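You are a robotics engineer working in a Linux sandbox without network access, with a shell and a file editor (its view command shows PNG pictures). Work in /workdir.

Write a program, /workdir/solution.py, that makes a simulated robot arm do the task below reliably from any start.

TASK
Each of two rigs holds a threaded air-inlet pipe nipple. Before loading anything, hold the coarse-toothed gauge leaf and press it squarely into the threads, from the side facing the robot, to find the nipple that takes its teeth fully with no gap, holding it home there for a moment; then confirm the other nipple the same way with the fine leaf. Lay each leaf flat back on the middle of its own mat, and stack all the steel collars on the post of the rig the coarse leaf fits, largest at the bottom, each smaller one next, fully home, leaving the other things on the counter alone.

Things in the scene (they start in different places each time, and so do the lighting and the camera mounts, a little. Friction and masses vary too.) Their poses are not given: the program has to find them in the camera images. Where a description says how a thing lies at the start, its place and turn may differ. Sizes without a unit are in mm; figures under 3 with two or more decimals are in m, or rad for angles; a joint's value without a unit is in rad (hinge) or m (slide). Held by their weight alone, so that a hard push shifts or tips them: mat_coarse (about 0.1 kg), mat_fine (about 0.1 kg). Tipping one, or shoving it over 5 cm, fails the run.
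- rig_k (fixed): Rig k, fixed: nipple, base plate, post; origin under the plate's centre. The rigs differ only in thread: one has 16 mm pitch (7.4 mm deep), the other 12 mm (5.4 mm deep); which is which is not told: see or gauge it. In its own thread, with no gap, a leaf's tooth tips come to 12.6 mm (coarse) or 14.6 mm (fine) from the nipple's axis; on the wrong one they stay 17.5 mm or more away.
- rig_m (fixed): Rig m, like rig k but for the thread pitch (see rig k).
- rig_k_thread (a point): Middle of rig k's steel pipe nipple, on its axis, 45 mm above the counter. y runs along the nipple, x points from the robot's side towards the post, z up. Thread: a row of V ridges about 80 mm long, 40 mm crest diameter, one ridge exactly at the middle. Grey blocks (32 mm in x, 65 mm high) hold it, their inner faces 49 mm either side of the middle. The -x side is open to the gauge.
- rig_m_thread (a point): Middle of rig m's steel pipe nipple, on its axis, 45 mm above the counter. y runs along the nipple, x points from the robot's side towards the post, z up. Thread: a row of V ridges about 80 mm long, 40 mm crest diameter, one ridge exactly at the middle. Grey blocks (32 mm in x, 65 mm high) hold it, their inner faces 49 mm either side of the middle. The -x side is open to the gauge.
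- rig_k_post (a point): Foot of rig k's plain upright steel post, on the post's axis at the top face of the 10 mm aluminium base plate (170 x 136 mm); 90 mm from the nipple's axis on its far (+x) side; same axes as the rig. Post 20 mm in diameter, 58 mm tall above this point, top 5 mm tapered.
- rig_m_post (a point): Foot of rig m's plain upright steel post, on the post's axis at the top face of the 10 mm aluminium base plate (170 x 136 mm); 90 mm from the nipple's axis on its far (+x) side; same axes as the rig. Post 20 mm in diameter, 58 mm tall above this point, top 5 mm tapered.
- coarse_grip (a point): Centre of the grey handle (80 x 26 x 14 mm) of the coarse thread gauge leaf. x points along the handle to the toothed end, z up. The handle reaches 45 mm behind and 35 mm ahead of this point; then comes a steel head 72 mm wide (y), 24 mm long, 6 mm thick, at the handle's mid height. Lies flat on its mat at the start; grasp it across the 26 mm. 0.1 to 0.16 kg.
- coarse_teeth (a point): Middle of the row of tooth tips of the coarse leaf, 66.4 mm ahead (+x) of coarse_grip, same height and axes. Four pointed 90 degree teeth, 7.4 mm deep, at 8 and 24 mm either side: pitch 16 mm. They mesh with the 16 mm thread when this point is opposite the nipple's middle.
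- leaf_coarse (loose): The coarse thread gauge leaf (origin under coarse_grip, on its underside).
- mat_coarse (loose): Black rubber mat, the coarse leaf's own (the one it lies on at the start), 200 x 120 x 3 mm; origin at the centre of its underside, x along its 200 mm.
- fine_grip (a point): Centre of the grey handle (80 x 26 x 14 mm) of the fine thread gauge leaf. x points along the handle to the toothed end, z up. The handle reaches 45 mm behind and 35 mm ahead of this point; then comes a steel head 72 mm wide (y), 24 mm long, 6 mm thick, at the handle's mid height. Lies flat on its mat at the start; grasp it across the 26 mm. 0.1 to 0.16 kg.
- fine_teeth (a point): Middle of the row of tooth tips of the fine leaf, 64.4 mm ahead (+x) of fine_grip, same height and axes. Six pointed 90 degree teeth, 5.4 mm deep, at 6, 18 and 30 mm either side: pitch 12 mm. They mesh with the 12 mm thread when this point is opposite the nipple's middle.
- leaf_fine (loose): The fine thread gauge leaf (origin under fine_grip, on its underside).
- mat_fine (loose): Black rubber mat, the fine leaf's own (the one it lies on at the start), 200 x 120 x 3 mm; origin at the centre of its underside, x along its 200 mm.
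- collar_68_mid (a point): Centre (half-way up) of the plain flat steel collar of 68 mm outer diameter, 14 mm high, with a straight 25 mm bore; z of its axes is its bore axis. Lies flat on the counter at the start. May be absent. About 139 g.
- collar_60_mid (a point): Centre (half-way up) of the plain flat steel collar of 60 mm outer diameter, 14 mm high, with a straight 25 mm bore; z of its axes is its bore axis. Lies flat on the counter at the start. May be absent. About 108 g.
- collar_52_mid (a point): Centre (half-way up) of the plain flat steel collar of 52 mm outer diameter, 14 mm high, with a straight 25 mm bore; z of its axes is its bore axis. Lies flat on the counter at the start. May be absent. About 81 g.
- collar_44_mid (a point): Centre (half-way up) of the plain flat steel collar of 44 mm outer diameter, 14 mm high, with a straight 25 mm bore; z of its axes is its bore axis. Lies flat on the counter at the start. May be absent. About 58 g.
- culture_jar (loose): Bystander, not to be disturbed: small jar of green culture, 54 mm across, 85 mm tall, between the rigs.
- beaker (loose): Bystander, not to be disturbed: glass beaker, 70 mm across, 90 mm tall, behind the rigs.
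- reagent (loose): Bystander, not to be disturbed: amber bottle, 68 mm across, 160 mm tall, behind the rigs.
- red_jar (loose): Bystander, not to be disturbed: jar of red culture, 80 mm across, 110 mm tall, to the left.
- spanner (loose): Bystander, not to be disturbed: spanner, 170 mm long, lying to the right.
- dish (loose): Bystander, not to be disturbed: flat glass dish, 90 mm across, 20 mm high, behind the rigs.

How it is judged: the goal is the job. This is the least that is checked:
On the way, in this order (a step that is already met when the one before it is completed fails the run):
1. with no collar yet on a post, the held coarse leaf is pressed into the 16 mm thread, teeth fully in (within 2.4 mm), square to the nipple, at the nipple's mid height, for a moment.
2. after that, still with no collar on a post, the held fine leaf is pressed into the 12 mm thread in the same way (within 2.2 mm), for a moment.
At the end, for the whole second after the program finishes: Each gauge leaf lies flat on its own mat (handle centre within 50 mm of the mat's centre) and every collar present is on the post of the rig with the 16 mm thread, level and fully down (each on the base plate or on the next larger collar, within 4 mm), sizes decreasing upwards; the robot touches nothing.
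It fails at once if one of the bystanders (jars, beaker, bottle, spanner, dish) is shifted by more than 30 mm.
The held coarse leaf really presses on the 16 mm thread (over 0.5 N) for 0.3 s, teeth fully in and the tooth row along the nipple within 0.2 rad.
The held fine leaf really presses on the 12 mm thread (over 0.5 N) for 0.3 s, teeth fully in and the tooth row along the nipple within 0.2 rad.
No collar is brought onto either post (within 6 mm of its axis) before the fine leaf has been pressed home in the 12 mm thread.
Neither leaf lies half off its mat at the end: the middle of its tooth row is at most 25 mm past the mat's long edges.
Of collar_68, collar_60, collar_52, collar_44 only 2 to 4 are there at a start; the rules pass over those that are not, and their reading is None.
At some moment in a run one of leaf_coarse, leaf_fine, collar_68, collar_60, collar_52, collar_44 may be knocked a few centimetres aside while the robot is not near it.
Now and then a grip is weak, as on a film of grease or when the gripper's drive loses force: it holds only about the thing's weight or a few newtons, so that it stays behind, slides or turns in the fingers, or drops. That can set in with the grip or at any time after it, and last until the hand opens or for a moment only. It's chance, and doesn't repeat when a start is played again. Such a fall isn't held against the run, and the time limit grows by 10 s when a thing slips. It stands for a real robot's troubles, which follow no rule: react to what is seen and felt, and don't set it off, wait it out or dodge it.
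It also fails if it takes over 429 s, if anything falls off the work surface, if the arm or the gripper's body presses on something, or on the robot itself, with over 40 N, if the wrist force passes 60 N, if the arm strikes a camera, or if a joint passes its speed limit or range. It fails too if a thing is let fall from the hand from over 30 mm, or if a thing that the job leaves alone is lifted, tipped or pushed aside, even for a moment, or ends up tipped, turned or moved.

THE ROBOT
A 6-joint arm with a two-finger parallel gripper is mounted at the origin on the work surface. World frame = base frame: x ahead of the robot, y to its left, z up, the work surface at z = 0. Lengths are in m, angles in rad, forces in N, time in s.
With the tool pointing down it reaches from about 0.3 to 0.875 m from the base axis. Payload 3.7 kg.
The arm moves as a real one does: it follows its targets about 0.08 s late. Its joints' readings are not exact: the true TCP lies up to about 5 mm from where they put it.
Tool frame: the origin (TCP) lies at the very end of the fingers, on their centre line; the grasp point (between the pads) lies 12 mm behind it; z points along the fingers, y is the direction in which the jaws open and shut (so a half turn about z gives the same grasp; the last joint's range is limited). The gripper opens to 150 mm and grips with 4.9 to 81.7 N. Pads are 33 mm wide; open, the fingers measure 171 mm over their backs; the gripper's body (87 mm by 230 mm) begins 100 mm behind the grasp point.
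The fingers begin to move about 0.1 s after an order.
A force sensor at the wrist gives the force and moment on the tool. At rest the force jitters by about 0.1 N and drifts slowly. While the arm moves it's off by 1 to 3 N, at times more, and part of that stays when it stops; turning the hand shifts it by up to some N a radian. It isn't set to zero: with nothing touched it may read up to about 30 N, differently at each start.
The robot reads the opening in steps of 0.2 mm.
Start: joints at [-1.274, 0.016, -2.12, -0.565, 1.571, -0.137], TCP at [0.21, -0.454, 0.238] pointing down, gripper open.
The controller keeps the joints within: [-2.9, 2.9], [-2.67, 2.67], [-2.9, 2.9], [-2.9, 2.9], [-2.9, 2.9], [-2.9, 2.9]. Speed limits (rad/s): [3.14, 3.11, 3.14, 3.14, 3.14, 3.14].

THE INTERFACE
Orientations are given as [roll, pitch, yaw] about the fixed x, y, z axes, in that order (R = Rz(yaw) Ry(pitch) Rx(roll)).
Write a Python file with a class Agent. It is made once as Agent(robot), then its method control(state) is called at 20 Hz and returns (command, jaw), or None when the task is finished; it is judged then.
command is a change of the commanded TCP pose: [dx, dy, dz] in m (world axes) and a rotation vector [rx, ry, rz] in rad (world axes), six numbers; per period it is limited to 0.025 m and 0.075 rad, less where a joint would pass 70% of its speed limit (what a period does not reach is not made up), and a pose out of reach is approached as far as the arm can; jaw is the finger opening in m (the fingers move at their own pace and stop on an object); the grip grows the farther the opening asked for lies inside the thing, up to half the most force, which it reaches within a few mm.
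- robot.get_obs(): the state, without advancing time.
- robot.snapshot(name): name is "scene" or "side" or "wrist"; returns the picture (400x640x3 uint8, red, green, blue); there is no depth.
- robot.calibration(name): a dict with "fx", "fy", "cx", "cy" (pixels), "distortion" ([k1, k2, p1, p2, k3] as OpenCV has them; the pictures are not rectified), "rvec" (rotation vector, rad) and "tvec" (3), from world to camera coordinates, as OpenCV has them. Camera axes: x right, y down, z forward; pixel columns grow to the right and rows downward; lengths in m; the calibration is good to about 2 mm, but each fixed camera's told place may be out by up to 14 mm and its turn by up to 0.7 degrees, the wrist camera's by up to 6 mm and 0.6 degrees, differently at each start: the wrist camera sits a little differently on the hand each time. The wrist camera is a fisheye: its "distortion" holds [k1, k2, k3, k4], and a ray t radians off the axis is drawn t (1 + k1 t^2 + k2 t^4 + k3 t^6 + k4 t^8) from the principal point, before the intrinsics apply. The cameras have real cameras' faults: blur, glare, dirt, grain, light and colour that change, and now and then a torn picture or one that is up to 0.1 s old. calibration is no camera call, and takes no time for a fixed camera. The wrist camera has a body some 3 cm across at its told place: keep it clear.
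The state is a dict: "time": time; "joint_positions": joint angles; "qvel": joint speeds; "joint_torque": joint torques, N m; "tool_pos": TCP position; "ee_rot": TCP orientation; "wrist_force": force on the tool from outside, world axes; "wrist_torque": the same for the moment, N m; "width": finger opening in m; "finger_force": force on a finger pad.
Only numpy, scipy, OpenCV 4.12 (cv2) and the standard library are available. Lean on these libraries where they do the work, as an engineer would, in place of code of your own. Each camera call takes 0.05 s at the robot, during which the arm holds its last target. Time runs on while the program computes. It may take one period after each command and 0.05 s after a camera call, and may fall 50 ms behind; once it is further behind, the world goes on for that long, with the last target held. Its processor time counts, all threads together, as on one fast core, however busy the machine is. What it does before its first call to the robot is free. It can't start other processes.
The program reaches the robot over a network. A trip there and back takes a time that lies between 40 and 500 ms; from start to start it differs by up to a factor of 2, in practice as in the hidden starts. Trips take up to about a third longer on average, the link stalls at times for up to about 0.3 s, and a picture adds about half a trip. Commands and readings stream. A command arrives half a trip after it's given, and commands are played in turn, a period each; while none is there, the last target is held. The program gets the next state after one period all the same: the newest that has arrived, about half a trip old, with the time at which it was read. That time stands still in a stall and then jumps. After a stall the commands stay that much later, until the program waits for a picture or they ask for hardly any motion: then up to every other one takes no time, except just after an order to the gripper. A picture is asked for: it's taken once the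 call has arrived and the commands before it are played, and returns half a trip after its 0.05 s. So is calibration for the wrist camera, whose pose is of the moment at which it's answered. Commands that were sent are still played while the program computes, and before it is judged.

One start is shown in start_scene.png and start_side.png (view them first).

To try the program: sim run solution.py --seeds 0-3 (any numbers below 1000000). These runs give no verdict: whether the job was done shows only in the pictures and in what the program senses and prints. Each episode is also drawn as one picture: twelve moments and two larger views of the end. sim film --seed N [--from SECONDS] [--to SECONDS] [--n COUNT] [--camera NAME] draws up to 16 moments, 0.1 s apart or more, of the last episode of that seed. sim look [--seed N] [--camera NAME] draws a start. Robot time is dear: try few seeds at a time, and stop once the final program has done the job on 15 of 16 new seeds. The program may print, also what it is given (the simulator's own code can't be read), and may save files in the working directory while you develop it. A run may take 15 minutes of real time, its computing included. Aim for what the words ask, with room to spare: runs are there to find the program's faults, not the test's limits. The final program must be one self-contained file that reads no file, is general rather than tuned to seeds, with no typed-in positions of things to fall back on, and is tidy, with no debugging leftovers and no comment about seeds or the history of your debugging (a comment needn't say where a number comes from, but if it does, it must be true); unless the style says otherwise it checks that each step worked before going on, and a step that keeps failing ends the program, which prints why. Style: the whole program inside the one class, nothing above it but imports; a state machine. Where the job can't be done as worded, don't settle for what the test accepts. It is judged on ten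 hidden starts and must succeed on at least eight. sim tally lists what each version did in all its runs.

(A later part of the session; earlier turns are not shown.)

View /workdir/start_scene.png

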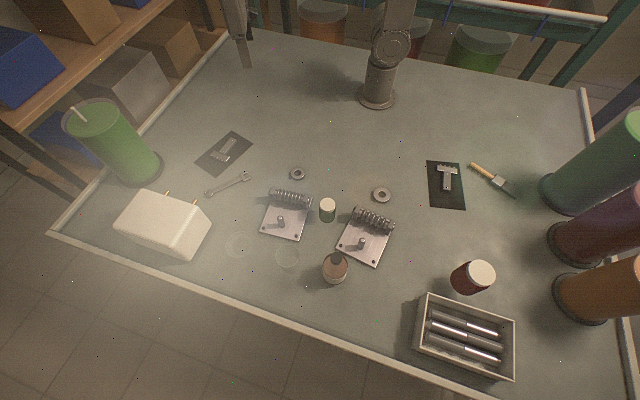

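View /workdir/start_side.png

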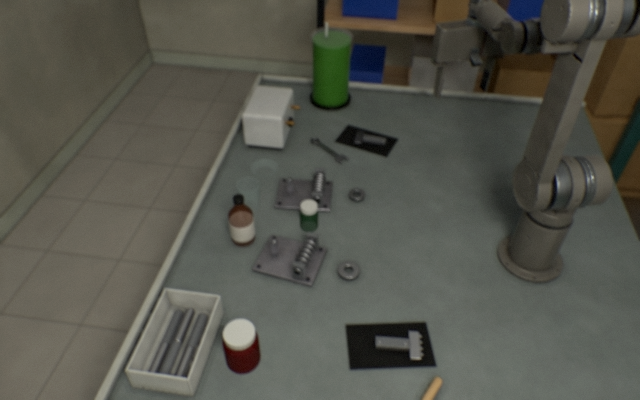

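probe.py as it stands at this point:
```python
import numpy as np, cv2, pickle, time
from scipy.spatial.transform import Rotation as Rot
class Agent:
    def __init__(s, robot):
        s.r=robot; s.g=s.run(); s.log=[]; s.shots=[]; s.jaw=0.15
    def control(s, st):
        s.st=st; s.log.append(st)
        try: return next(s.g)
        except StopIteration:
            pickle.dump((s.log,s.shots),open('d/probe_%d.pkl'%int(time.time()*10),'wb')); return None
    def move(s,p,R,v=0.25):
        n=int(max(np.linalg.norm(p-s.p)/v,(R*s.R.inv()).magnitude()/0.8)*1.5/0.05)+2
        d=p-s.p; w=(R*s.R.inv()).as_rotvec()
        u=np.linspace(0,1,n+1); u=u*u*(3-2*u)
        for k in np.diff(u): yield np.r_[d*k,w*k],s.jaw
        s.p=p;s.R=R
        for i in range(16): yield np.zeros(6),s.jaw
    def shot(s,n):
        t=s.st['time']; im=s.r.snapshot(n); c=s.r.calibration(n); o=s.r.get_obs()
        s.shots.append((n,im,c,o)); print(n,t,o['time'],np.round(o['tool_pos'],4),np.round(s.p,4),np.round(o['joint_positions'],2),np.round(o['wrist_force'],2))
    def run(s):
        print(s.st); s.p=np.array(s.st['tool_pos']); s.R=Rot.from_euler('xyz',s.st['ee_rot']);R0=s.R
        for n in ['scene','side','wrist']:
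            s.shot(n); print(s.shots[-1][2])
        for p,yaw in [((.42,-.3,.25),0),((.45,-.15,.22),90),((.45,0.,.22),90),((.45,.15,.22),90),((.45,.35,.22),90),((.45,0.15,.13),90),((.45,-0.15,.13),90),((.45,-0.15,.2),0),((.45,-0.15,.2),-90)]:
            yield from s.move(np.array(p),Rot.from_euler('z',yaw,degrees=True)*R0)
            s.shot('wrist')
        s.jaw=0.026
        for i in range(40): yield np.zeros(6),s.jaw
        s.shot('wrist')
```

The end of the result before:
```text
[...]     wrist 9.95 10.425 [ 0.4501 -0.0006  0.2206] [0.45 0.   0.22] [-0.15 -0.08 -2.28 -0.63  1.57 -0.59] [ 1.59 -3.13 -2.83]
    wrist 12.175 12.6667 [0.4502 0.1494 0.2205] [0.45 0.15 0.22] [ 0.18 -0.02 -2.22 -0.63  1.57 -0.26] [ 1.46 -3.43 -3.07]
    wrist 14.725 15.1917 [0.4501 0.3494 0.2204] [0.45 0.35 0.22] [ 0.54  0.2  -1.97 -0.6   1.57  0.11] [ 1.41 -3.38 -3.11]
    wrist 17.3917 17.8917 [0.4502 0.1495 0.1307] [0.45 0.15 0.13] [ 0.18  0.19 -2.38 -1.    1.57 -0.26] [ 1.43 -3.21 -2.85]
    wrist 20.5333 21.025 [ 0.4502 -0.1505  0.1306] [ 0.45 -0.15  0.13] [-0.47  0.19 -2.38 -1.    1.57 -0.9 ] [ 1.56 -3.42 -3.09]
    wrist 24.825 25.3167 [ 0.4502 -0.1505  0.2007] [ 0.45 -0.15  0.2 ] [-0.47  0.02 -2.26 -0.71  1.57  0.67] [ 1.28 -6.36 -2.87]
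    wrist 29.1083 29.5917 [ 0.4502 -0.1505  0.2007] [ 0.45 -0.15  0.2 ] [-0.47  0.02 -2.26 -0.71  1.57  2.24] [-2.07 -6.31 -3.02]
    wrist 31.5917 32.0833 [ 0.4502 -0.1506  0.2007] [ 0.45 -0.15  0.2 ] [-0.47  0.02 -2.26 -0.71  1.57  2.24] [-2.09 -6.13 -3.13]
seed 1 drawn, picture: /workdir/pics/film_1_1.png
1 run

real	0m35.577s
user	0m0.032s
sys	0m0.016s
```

```bash
cd /workdir; cat > v.py <<'E'
import pickle,glob,cv2,numpy as np
from scipy.spatial.transform import Rotation as Rot
np.set_printoptions(precision=4,suppress=True)
log,sh=pickle.load(open(sorted(glob.glob('d/probe*'))[-1],'rb'))
I=[]
for n,im,c,o in sh:
    Rc=Rot.from_rotvec(c['rvec']).as_matrix(); C=-Rc.T@c['tvec']
    if n=='wrist':
        Rt=Rot.from_euler('xyz',o['ee_rot']).as_matrix()
        print(Rt.T@(C-o['tool_pos']),(Rt.T@Rc.T).ravel()); I.append(im[...,::-1])
    else: print(C)
I=I[1:]
cv2.imwrite('m.png',np.vstack([np.hstack(I[i:i+2]) for i in (0,2,4)]))
cv2.imwrite('m2.png',np.vstack([np.hstack(I[i:i+2]) for i in (6,8)]))
for l in log[:70:2]: print(l['time'],l['tool_pos'],l['wrist_force'],l['wrist_torque'])
for l in log[-42::3]: print(l['time'],l['width'])
E
python3 v.py
```

View /workdir/m.png

View /workdir/m2.png

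View /workdir/pics/film_1_1.png

```text
[1.0009 0.076  0.8064]
[0.441  1.0438 1.0492]
[ 0.0764 -0.0194 -0.2068] [-0.0003 -0.9721 -0.2347  1.     -0.0003 -0.     -0.0001 -0.2347  0.9721]
[ 0.0764 -0.0194 -0.2068] [-0.0003 -0.9721 -0.2347  1.     -0.0003 -0.     -0.0001 -0.2347  0.9721]
[ 0.0764 -0.0194 -0.2068] [-0.0003 -0.9721 -0.2347  1.     -0.0003 -0.     -0.0001 -0.2347  0.9721]
[ 0.0764 -0.0194 -0.2067] [-0.0003 -0.9721 -0.2347  1.     -0.0003 -0.     -0.0001 -0.2347  0.9721]
[ 0.0764 -0.0194 -0.2067] [-0.0003 -0.9721 -0.2347  1.     -0.0003 -0.     -0.0001 -0.2347  0.9721]
[ 0.0764 -0.0194 -0.2068] [-0.0003 -0.9721 -0.2347  1.     -0.0003 -0.     -0.0001 -0.2347  0.9721]
[ 0.0764 -0.0194 -0.2067] [-0.0003 -0.9721 -0.2347  1.     -0.0004 -0.     -0.0001 -0.2347  0.9721]
[ 0.0764 -0.0194 -0.2068] [-0.0003 -0.9721 -0.2347  1.     -0.0003 -0.     -0.0001 -0.2347  0.9721]
[ 0.0764 -0.0194 -0.2068] [-0.0003 -0.9721 -0.2347  1.     -0.0003 -0.     -0.0001 -0.2347  0.9721]
[ 0.0764 -0.0194 -0.2068] [-0.0003 -0.9721 -0.2347  1.     -0.0003 -0.     -0.0001 -0.2347  0.9721]
[ 0.0764 -0.0194 -0.2068] [-0.0003 -0.9721 -0.2347  1.     -0.0003 -0.     -0.0001 -0.2347  0.9721]
0.0 [ 0.21   -0.4531  0.2379] [ 1.0217 -6.6284 -2.9918] [0.0259 0.0094 0.0051]
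1.0917 [ 0.21   -0.4532  0.238 ] [ 0.9491 -6.4685 -2.7747] [0.014  0.01   0.0065]
1.1833 [ 0.21   -0.4532  0.238 ] [ 0.9707 -6.4137 -2.8684] [ 0.0095  0.0075 -0.0031]
1.2917 [ 0.2108 -0.4528  0.2382] [ 0.5428 -6.6112 -2.517 ] [-0.0043  0.0256  0.008 ]
1.3833 [ 0.2146 -0.4506  0.2389] [ 1.0635 -6.5469 -2.7011] [-0.0226  0.0289  0.0184]
1.4667 [ 0.2211 -0.4461  0.2394] [ 0.9958 -6.181  -3.6569] [-0.0111  0.0428  0.002 ]
1.5833 [ 0.2341 -0.4363  0.24  ] [ 0.3111 -5.9809 -3.8616] [0.0078 0.0346 0.01  ]
1.6833 [ 0.2482 -0.4261  0.2409] [ 0.3463 -6.698  -3.0486] [-0.0042  0.0302  0.005 ]
1.7833 [ 0.2642 -0.4144  0.2418] [ 0.0278 -6.1786 -2.5858] [-0.0085  0.0142 -0.0005]
1.875 [ 0.2802 -0.4026  0.2427] [ 1.2249 -5.9495 -1.6031] [0.0001 0.0037 0.0037]
1.9833 [ 0.3    -0.3873  0.2432] [ 0.4525 -6.479  -2.8499] [0.0227 0.0123 0.0021]
2.0833 [ 0.3189 -0.3733  0.2447] [ 2.075  -5.4401 -2.9764] [0.0327 0.0026 0.0112]
2.1833 [ 0.3379 -0.3596  0.2465] [ 1.9717 -5.5361 -3.4124] [ 0.0118 -0.0082 -0.0039]
2.2917 [ 0.3576 -0.3452  0.2477] [ 2.4768 -5.9092 -2.1498] [ 0.0456 -0.008   0.0006]
2.3833 [ 0.3731 -0.3338  0.2486] [ 1.5703 -6.0354 -2.552 ] [ 0.0345 -0.0117 -0.002 ]
2.4833 [ 0.3883 -0.3226  0.2494] [ 1.8658 -6.077  -3.5799] [ 0.0329 -0.0237 -0.0131]
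2.5833 [ 0.4012 -0.3132  0.2501] [ 1.5743 -5.3999 -3.0452] [ 0.0544 -0.0442 -0.0029]
2.6917 [ 0.4119 -0.3058  0.2506] [ 1.4695 -6.4528 -2.6093] [ 0.0547 -0.0424  0.0039]
2.7917 [ 0.4179 -0.3017  0.2507] [ 1.4622 -6.1106 -2.5053] [ 0.0489 -0.0465 -0.0003]
2.8917 [ 0.42   -0.3003  0.2506] [ 1.1675 -6.4234 -2.8102] [ 0.0457 -0.0329  0.0012]
2.9917 [ 0.4201 -0.3003  0.2506] [ 0.8117 -6.6693 -3.0347] [0.0164 0.0046 0.0004]
3.0917 [ 0.4201 -0.3003  0.2506] [ 0.9163 -6.3385 -2.9349] [ 0.0285 -0.0168 -0.0022]
3.1667 [ 0.4201 -0.3003  0.2506] [ 0.7191 -6.6662 -2.9502] [ 0.0256 -0.0001  0.0019]
3.2917 [ 0.4202 -0.3004  0.2507] [ 1.293  -6.2642 -3.1999] [ 0.0241 -0.0095 -0.0151]
3.3833 [ 0.4202 -0.3004  0.2507] [ 0.9984 -6.6251 -3.1424] [ 0.0234 -0.0045  0.008 ]
3.9667 [ 0.4202 -0.3005  0.2506] [ 1.2633 -6.5029 -2.9594] [ 0.0201 -0.01    0.0013]
4.075 [ 0.4201 -0.3005  0.2506] [ 1.0275 -6.4928 -3.215 ] [ 0.0183 -0.0171 -0.0091]
4.15 [ 0.4201 -0.3005  0.2506] [ 1.0773 -6.4649 -3.0326] [0.021  0.0042 0.0016]
4.2667 [ 0.4202 -0.3005  0.2506] [ 1.071  -6.7547 -2.8801] [ 0.0015  0.0062 -0.0112]
4.3667 [ 0.4203 -0.2992  0.2499] [ 1.3912 -6.9991 -2.2007] [-0.002  -0.0045 -0.0157]
4.4583 [ 0.4206 -0.2968  0.249 ] [ 1.0121 -6.7489 -2.7646] [0.0015 0.0041 0.0052]
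4.5667 [ 0.4214 -0.2932  0.2485] [ 1.7338 -6.4863 -2.801 ] [ 0.0004  0.0011 -0.003 ]
4.675 [ 0.4223 -0.2889  0.2479] [ 1.5392 -7.2976 -3.388 ] [ 0.0197 -0.0049 -0.0186]
4.7583 [ 0.4231 -0.2853  0.2472] [ 1.7584 -6.9412 -2.9257] [ 0.0147  0.0143 -0.0101]
4.8667 [ 0.4241 -0.2801  0.2462] [ 1.7873 -6.0982 -3.063 ] [ 0.01    0.0098 -0.024 ]
29.0583 0.150017
29.6917 0.150017
29.8417 0.150017
29.9917 0.133574
30.15 0.105966
30.2917 0.080997
30.4417 0.054404
30.575 0.031465
30.7333 0.026187
30.8833 0.025984
31.0333 0.025984
31.1917 0.025984
31.3417 0.025984
31.4917 0.025984
```

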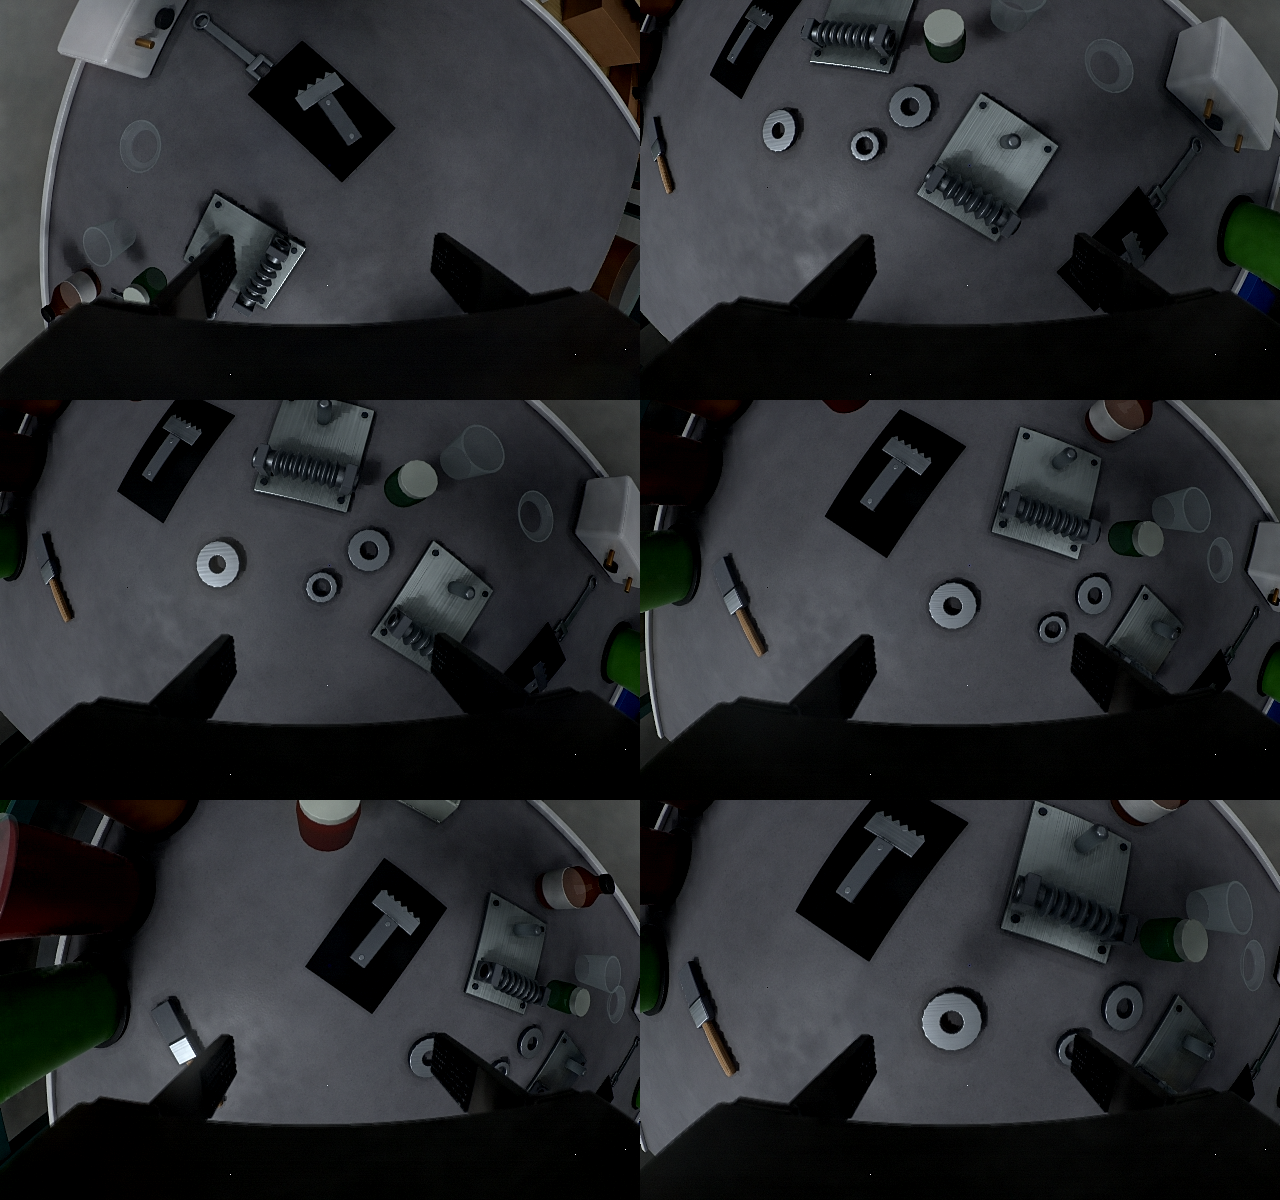

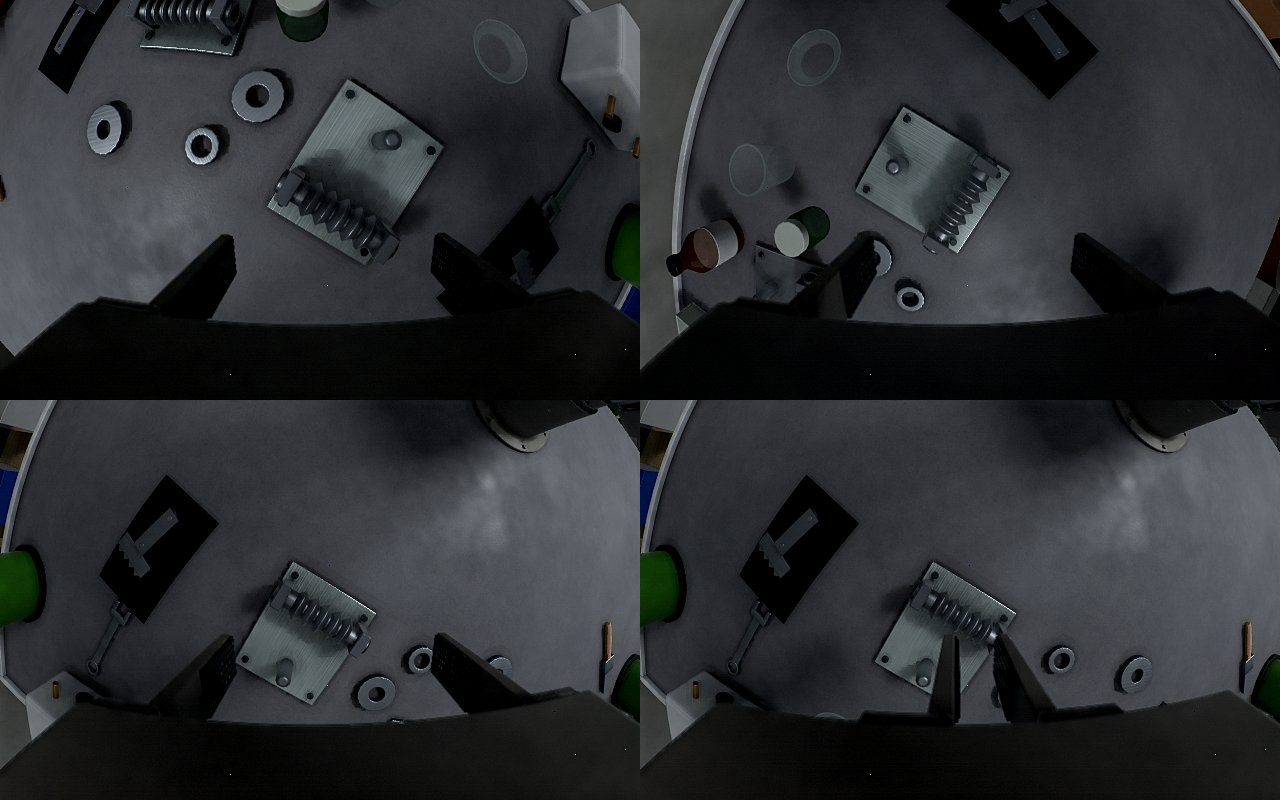

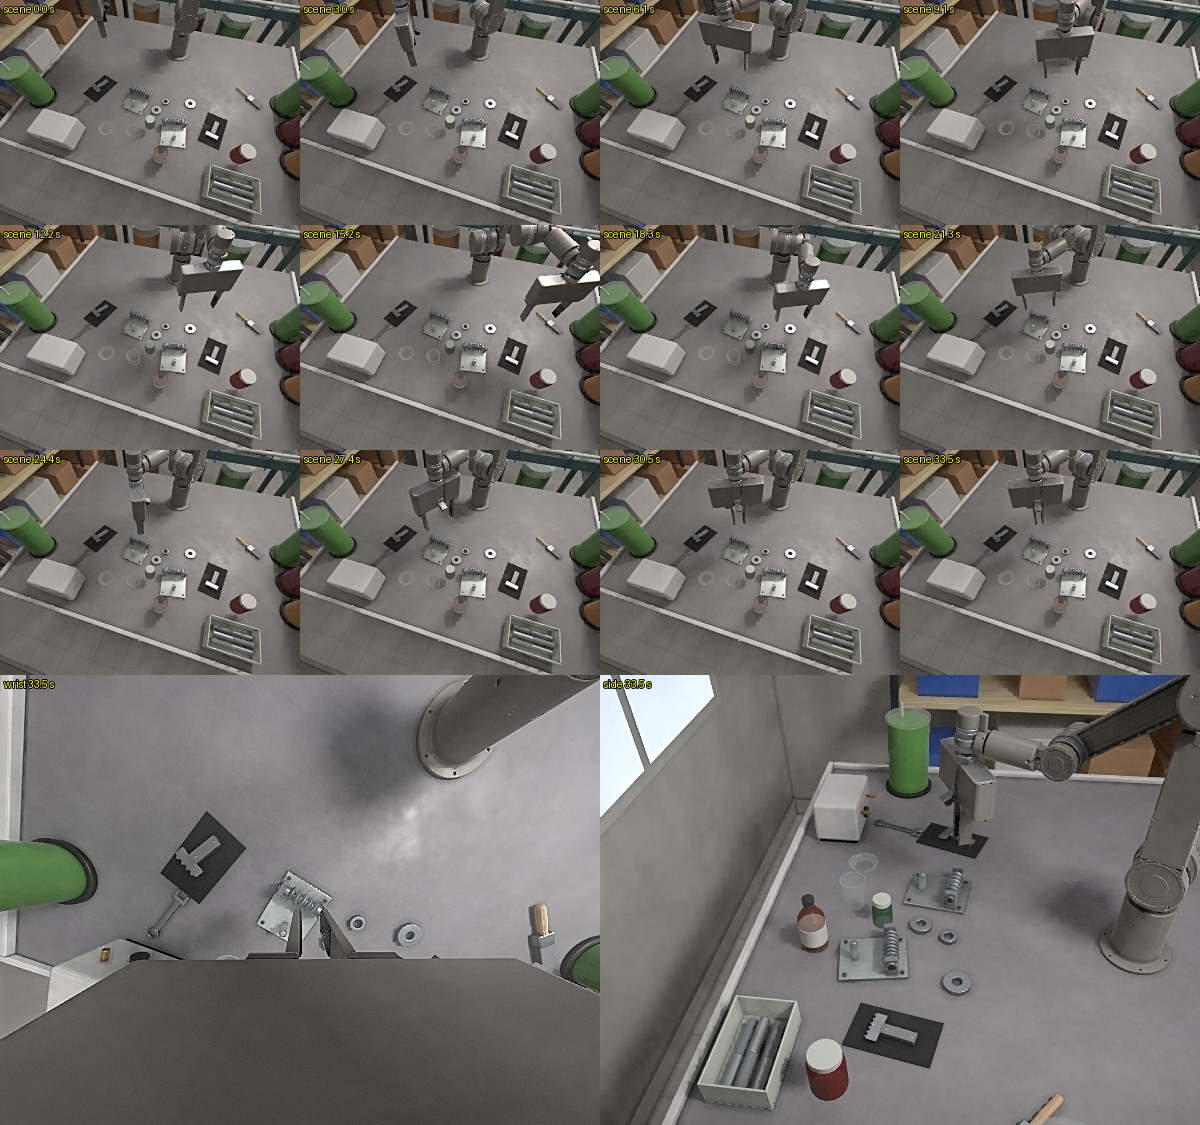

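```bash
cd /workdir; mv d/probe_* d/p0.pkl; python3 - <<'E'
s=open('probe.py').read()
i=s.index("    def run(s):")
s=s[:i]+'''    def run(s):
        s.p=np.array(s.st['tool_pos']); s.R=Rot.from_euler('xyz',s.st['ee_rot'])
        for n in ['scene','side','wrist']:
            s.shot(n)
        for b in (-50,-25,0,25,50):
            a=np.radians(b)
            yield from s.move(np.array([.47*np.cos(a),.47*np.sin(a),.25]),Rot.from_euler('xyz',[np.pi,0,a]),0.4)
            s.shot('wrist')
'''
s=s.replace("; print(n,t,o['time'],np.round(o['tool_pos'],4),np.round(s.p,4),np.round(o['joint_positions'],2),np.round(o['wrist_force'],2))","; n=='side' and print(o['time'])")
open('probe2.py','w').write(s)
E
time sim run probe2.py --seeds 2-9; ls d
```

```text
seed 2: ran (13.06 s)
  peaks (forces smoothed over 0.04 s; joint_speed as a share of its limit): {'wrist_N': 2.14, 'joint_speed': 0.24}
  printed:
    0.5
seed 3: ran (13.1 s)
  peaks (forces smoothed over 0.04 s; joint_speed as a share of its limit): {'wrist_N': 2.14, 'joint_speed': 0.24}
  printed:
    0.5167
seed 4: ran (13.95 s)
  peaks (forces smoothed over 0.04 s; joint_speed as a share of its limit): {'wrist_N': 2.99, 'joint_speed': 0.24}
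  printed:
    0.6417
seed 5: ran (14.59 s)
  peaks (forces smoothed over 0.04 s; joint_speed as a share of its limit): {'wrist_N': 2.12, 'joint_speed': 0.24}
  printed:
    0.7417
seed 6: ran (14.12 s)
  peaks (forces smoothed over 0.04 s; joint_speed as a share of its limit): {'wrist_N': 2.06, 'joint_speed': 0.24}
  printed:
    0.65
seed 7: ran (13.54 s)
  peaks (forces smoothed over 0.04 s; joint_speed as a share of its limit): {'wrist_N': 2.07, 'joint_speed': 0.24}
  printed:
    0.575
seed 8: ran (13.62 s)
  peaks (forces smoothed over 0.04 s; joint_speed as a share of its limit): {'wrist_N': 2.14, 'joint_speed': 0.24}
  printed:
    0.6083
seed 9: ran (13.48 s)
  peaks (forces smoothed over 0.04 s; joint_speed as a share of its limit): {'wrist_N': 2.15, 'joint_speed': 0.24}
  printed:
    0.5833
seed 2 drawn, picture: /workdir/pics/film_9_2.png
seed 3 drawn, picture: /workdir/pics/film_9_3.png
seed 4 drawn, picture: /workdir/pics/film_9_4.png
seed 5 drawn, picture: /workdir/pics/film_9_5.png
seed 6 drawn, picture: /workdir/pics/film_9_6.png
seed 7 drawn, picture: /workdir/pics/film_9_7.png
seed 8 drawn, picture: /workdir/pics/film_9_8.png
seed 9 drawn, picture: /workdir/pics/film_9_9.png
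8 run
p0.pkl
probe_17992237448.pkl
probe_17992237464.pkl
probe_17992237474.pkl
probe_17992237545.pkl
probe_17992237685.pkl
probe_17992237706.pkl
probe_17992237722.pkl
probe_17992237799.pkl

real	1m2.809s
user	0m0.037s
sys	0m0.004s
```

```bash
cd /workdir; cat > lib.py <<'E'
import pickle,glob,cv2,numpy as np
from scipy.spatial.transform import Rotation as Rot
np.set_printoptions(precision=4,suppress=True,linewidth=160)
def proj(c,P):
    X=P@Rot.from_rotvec(c['rvec']).as_matrix().T+c['tvec']
    r=np.hypot(X[...,0],X[...,1])+1e-12; t=np.arctan2(r,X[...,2]); k=c['distortion']
    d=t*(1+k[0]*t**2+k[1]*t**4+k[2]*t**6+k[3]*t**8)/r
    return np.stack([c['fx']*X[...,0]*d+c['cx'],c['fy']*X[...,1]*d+c['cy']],-1)
E
cat > v.py <<'E'
from lib import *
O=[];F=[]
xs=np.arange(.9,.1,-.002);ys=np.arange(.65,-.65,-.002)
P=np.stack(np.broadcast_arrays(xs[:,None],ys[None],0.01),-1)
for f in sorted(glob.glob('d/probe*')):
    log,sh=pickle.load(open(f,'rb'))
    acc=np.zeros(P.shape);best=np.full(P.shape[:2],1e9)
    for n,im,c,o in sh[3:]:
        uv=proj(c,P).astype('f4'); w=cv2.remap(im,uv,None,1)
        d=np.hypot(uv[...,0]-325,uv[...,1]-150)+1000*(uv[...,1]>315)+1000*(uv[...,1]<0)+500*((uv[...,1]>230)&(abs(uv[...,0]-333)>90))
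        m=d<best;acc[m]=w[m];best[m]=d[m]
    Rc=Rot.from_rotvec(c['rvec']).as_matrix(); C=-Rc.T@c['tvec'];Rt=Rot.from_euler('xyz',o['ee_rot']).as_matrix()
    print(Rt.T@(C-o['tool_pos']),Rot.from_matrix(Rt.T@Rc.T).as_rotvec(),c['fx'],c['cx'],c['cy'],c['distortion'])
    O.append((255*(acc/255)**.7).astype('u1')[...,::-1])
    F.append(cv2.resize((255*(sh[4][1][200:340,130:530,::-1]/255)**.5).astype('u1'),None,fx=2,fy=2,interpolation=cv2.INTER_CUBIC))
cv2.imwrite('m.png',np.vstack([np.hstack(O[i:i+2]) for i in (0,2,4,6)]))
cv2.imwrite('m2.png',np.vstack([np.hstack(F[i:i+2]) for i in (0,2,4,6)]))
E
python3 v.py
```

View /workdir/m.png

View /workdir/m2.png

```text
[ 0.0764 -0.0194 -0.2068] [-0.186  -0.186   1.5631] 299.52 315.264 216.32 [-0.0226  0.0016 -0.002  -0.    ]
[ 0.0764 -0.0194 -0.2068] [-0.186  -0.186   1.5631] 299.52 315.264 216.32 [-0.0226  0.0016 -0.002  -0.    ]
[ 0.0764 -0.0194 -0.2068] [-0.186  -0.186   1.5631] 299.52 315.264 216.32 [-0.0226  0.0016 -0.002  -0.    ]
[ 0.0764 -0.0194 -0.2068] [-0.186  -0.186   1.5631] 299.52 315.264 216.32 [-0.0226  0.0016 -0.002  -0.    ]
[ 0.0764 -0.0194 -0.2068] [-0.186  -0.186   1.5631] 299.52 315.264 216.32 [-0.0226  0.0016 -0.002  -0.    ]
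[ 0.0764 -0.0194 -0.2067] [-0.186  -0.186   1.5631] 299.52 315.264 216.32 [-0.0226  0.0016 -0.002  -0.    ]
[ 0.0764 -0.0194 -0.2068] [-0.186  -0.186   1.5631] 299.52 315.264 216.32 [-0.0226  0.0016 -0.002  -0.    ]
[ 0.0764 -0.0194 -0.2068] [-0.186  -0.186   1.5631] 299.52 315.264 216.32 [-0.0226  0.0016 -0.002  -0.    ]
```

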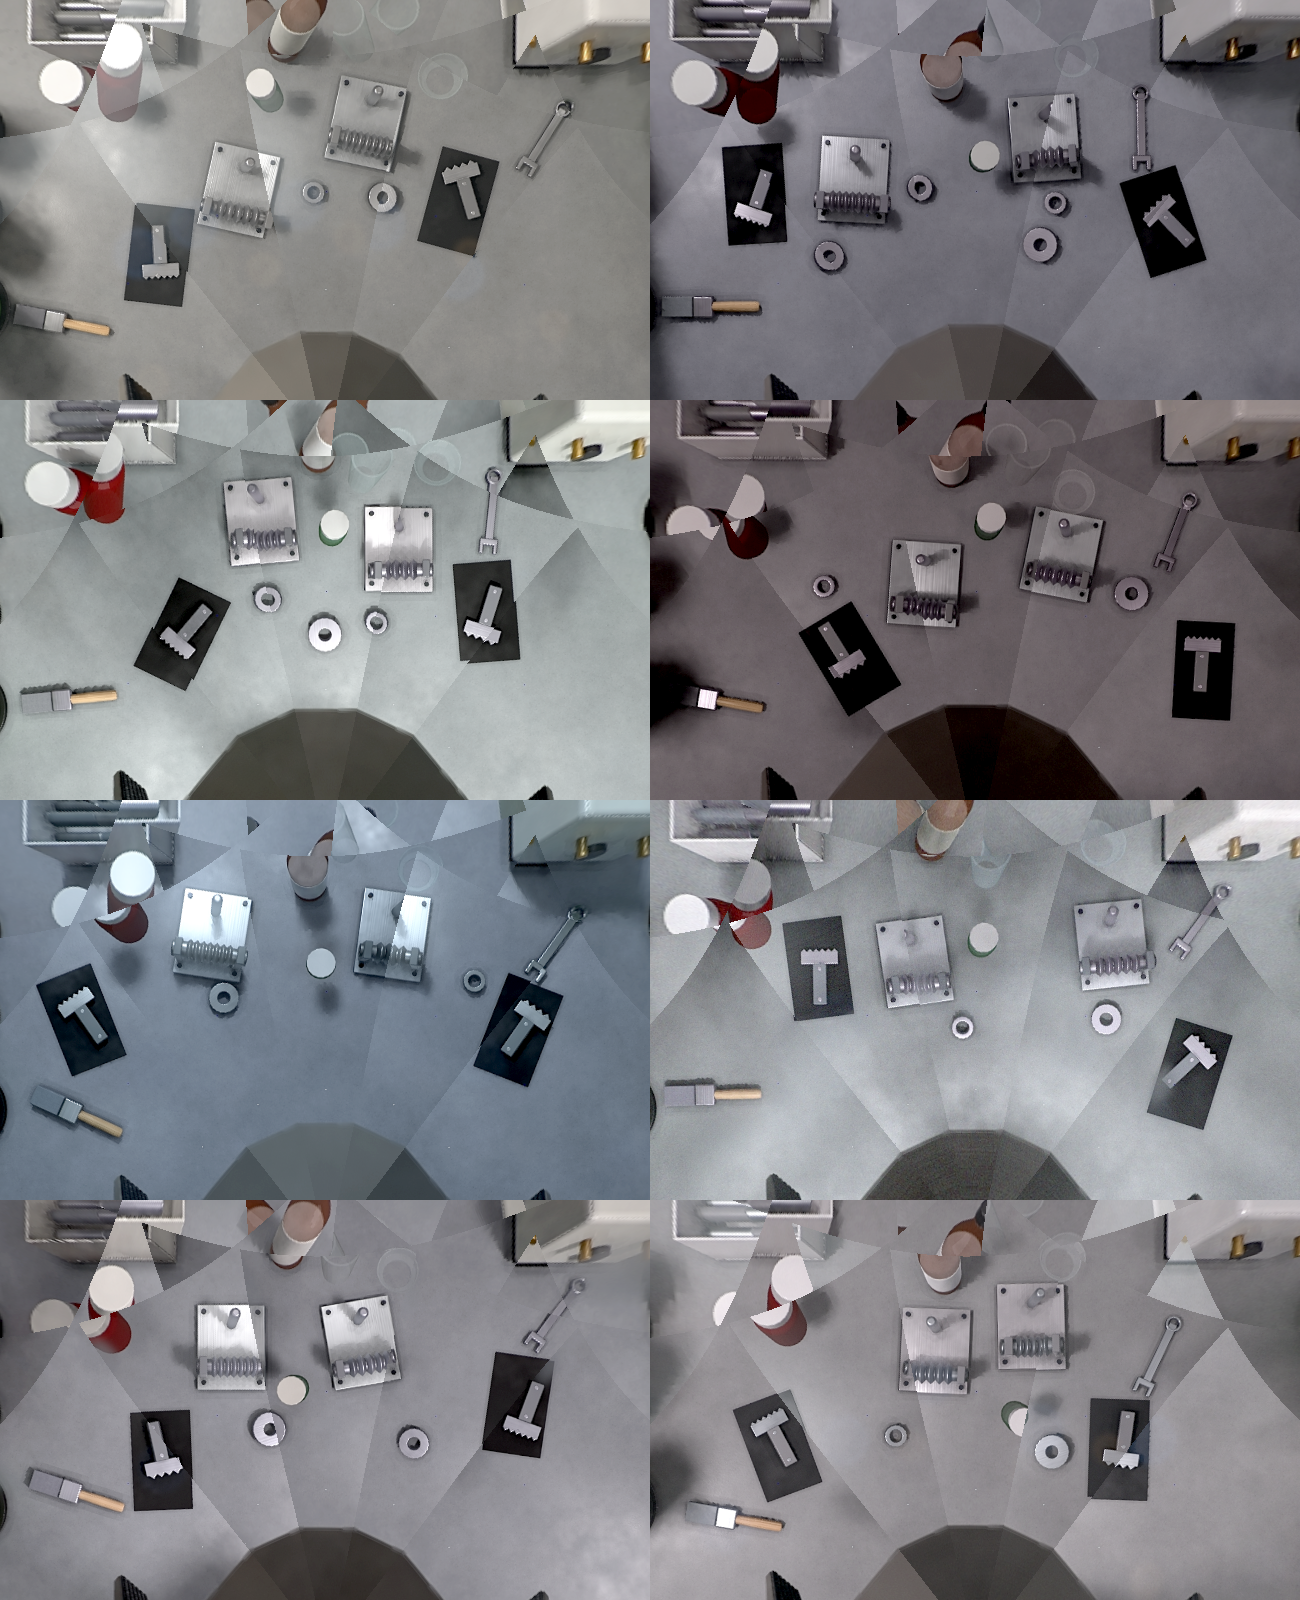

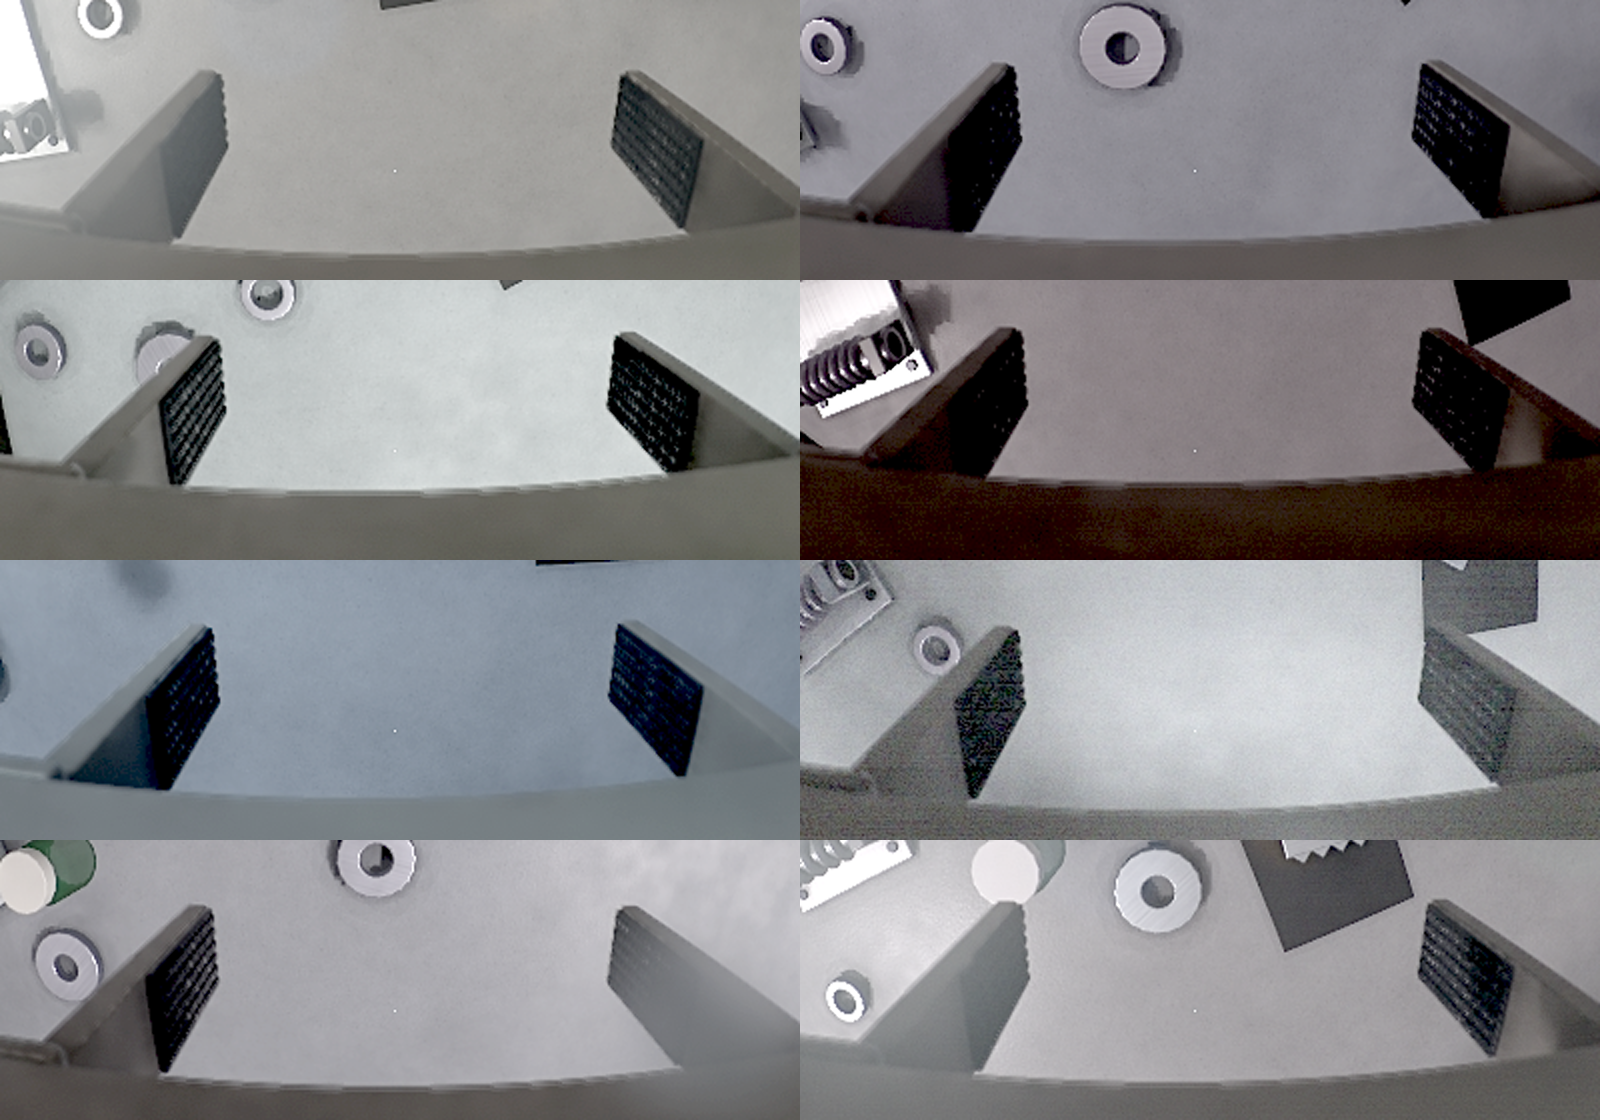

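```bash
cd /workdir; cat > v.py <<'E'
from lib import *
log,sh=pickle.load(open('d/p0.pkl','rb'))
def z(im,x0,y0,x1,y1,k): return cv2.resize((255*(im[y0:y1,x0:x1,::-1]/255)**.55).astype('u1'),None,fx=k,fy=k,interpolation=cv2.INTER_CUBIC)
a=z(sh[9][1],255,70,455,270,4); b=z(sh[8][1],140,0,340,200,4)
c=z(sh[8][1],340,0,540,200,4); d=z(sh[12][1],230,150,430,350,4)
cv2.imwrite('m.png',np.vstack([np.hstack([a,b]),np.hstack([c,d])]))
F=[]
for f in sorted(glob.glob('d/probe*')):
    log,sh=pickle.load(open(f,'rb'))
    m=np.median([s[1]/np.median(s[1][:230])*110 for s in sh[2:]],0).clip(0,255)
    F.append(z(m,130,210,530,340,2))
cv2.imwrite('m2.png',np.vstack([np.hstack(F[i:i+2]) for i in (0,2,4,6)]))
E
python3 v.py
```

View /workdir/m.png

View /workdir/m2.png

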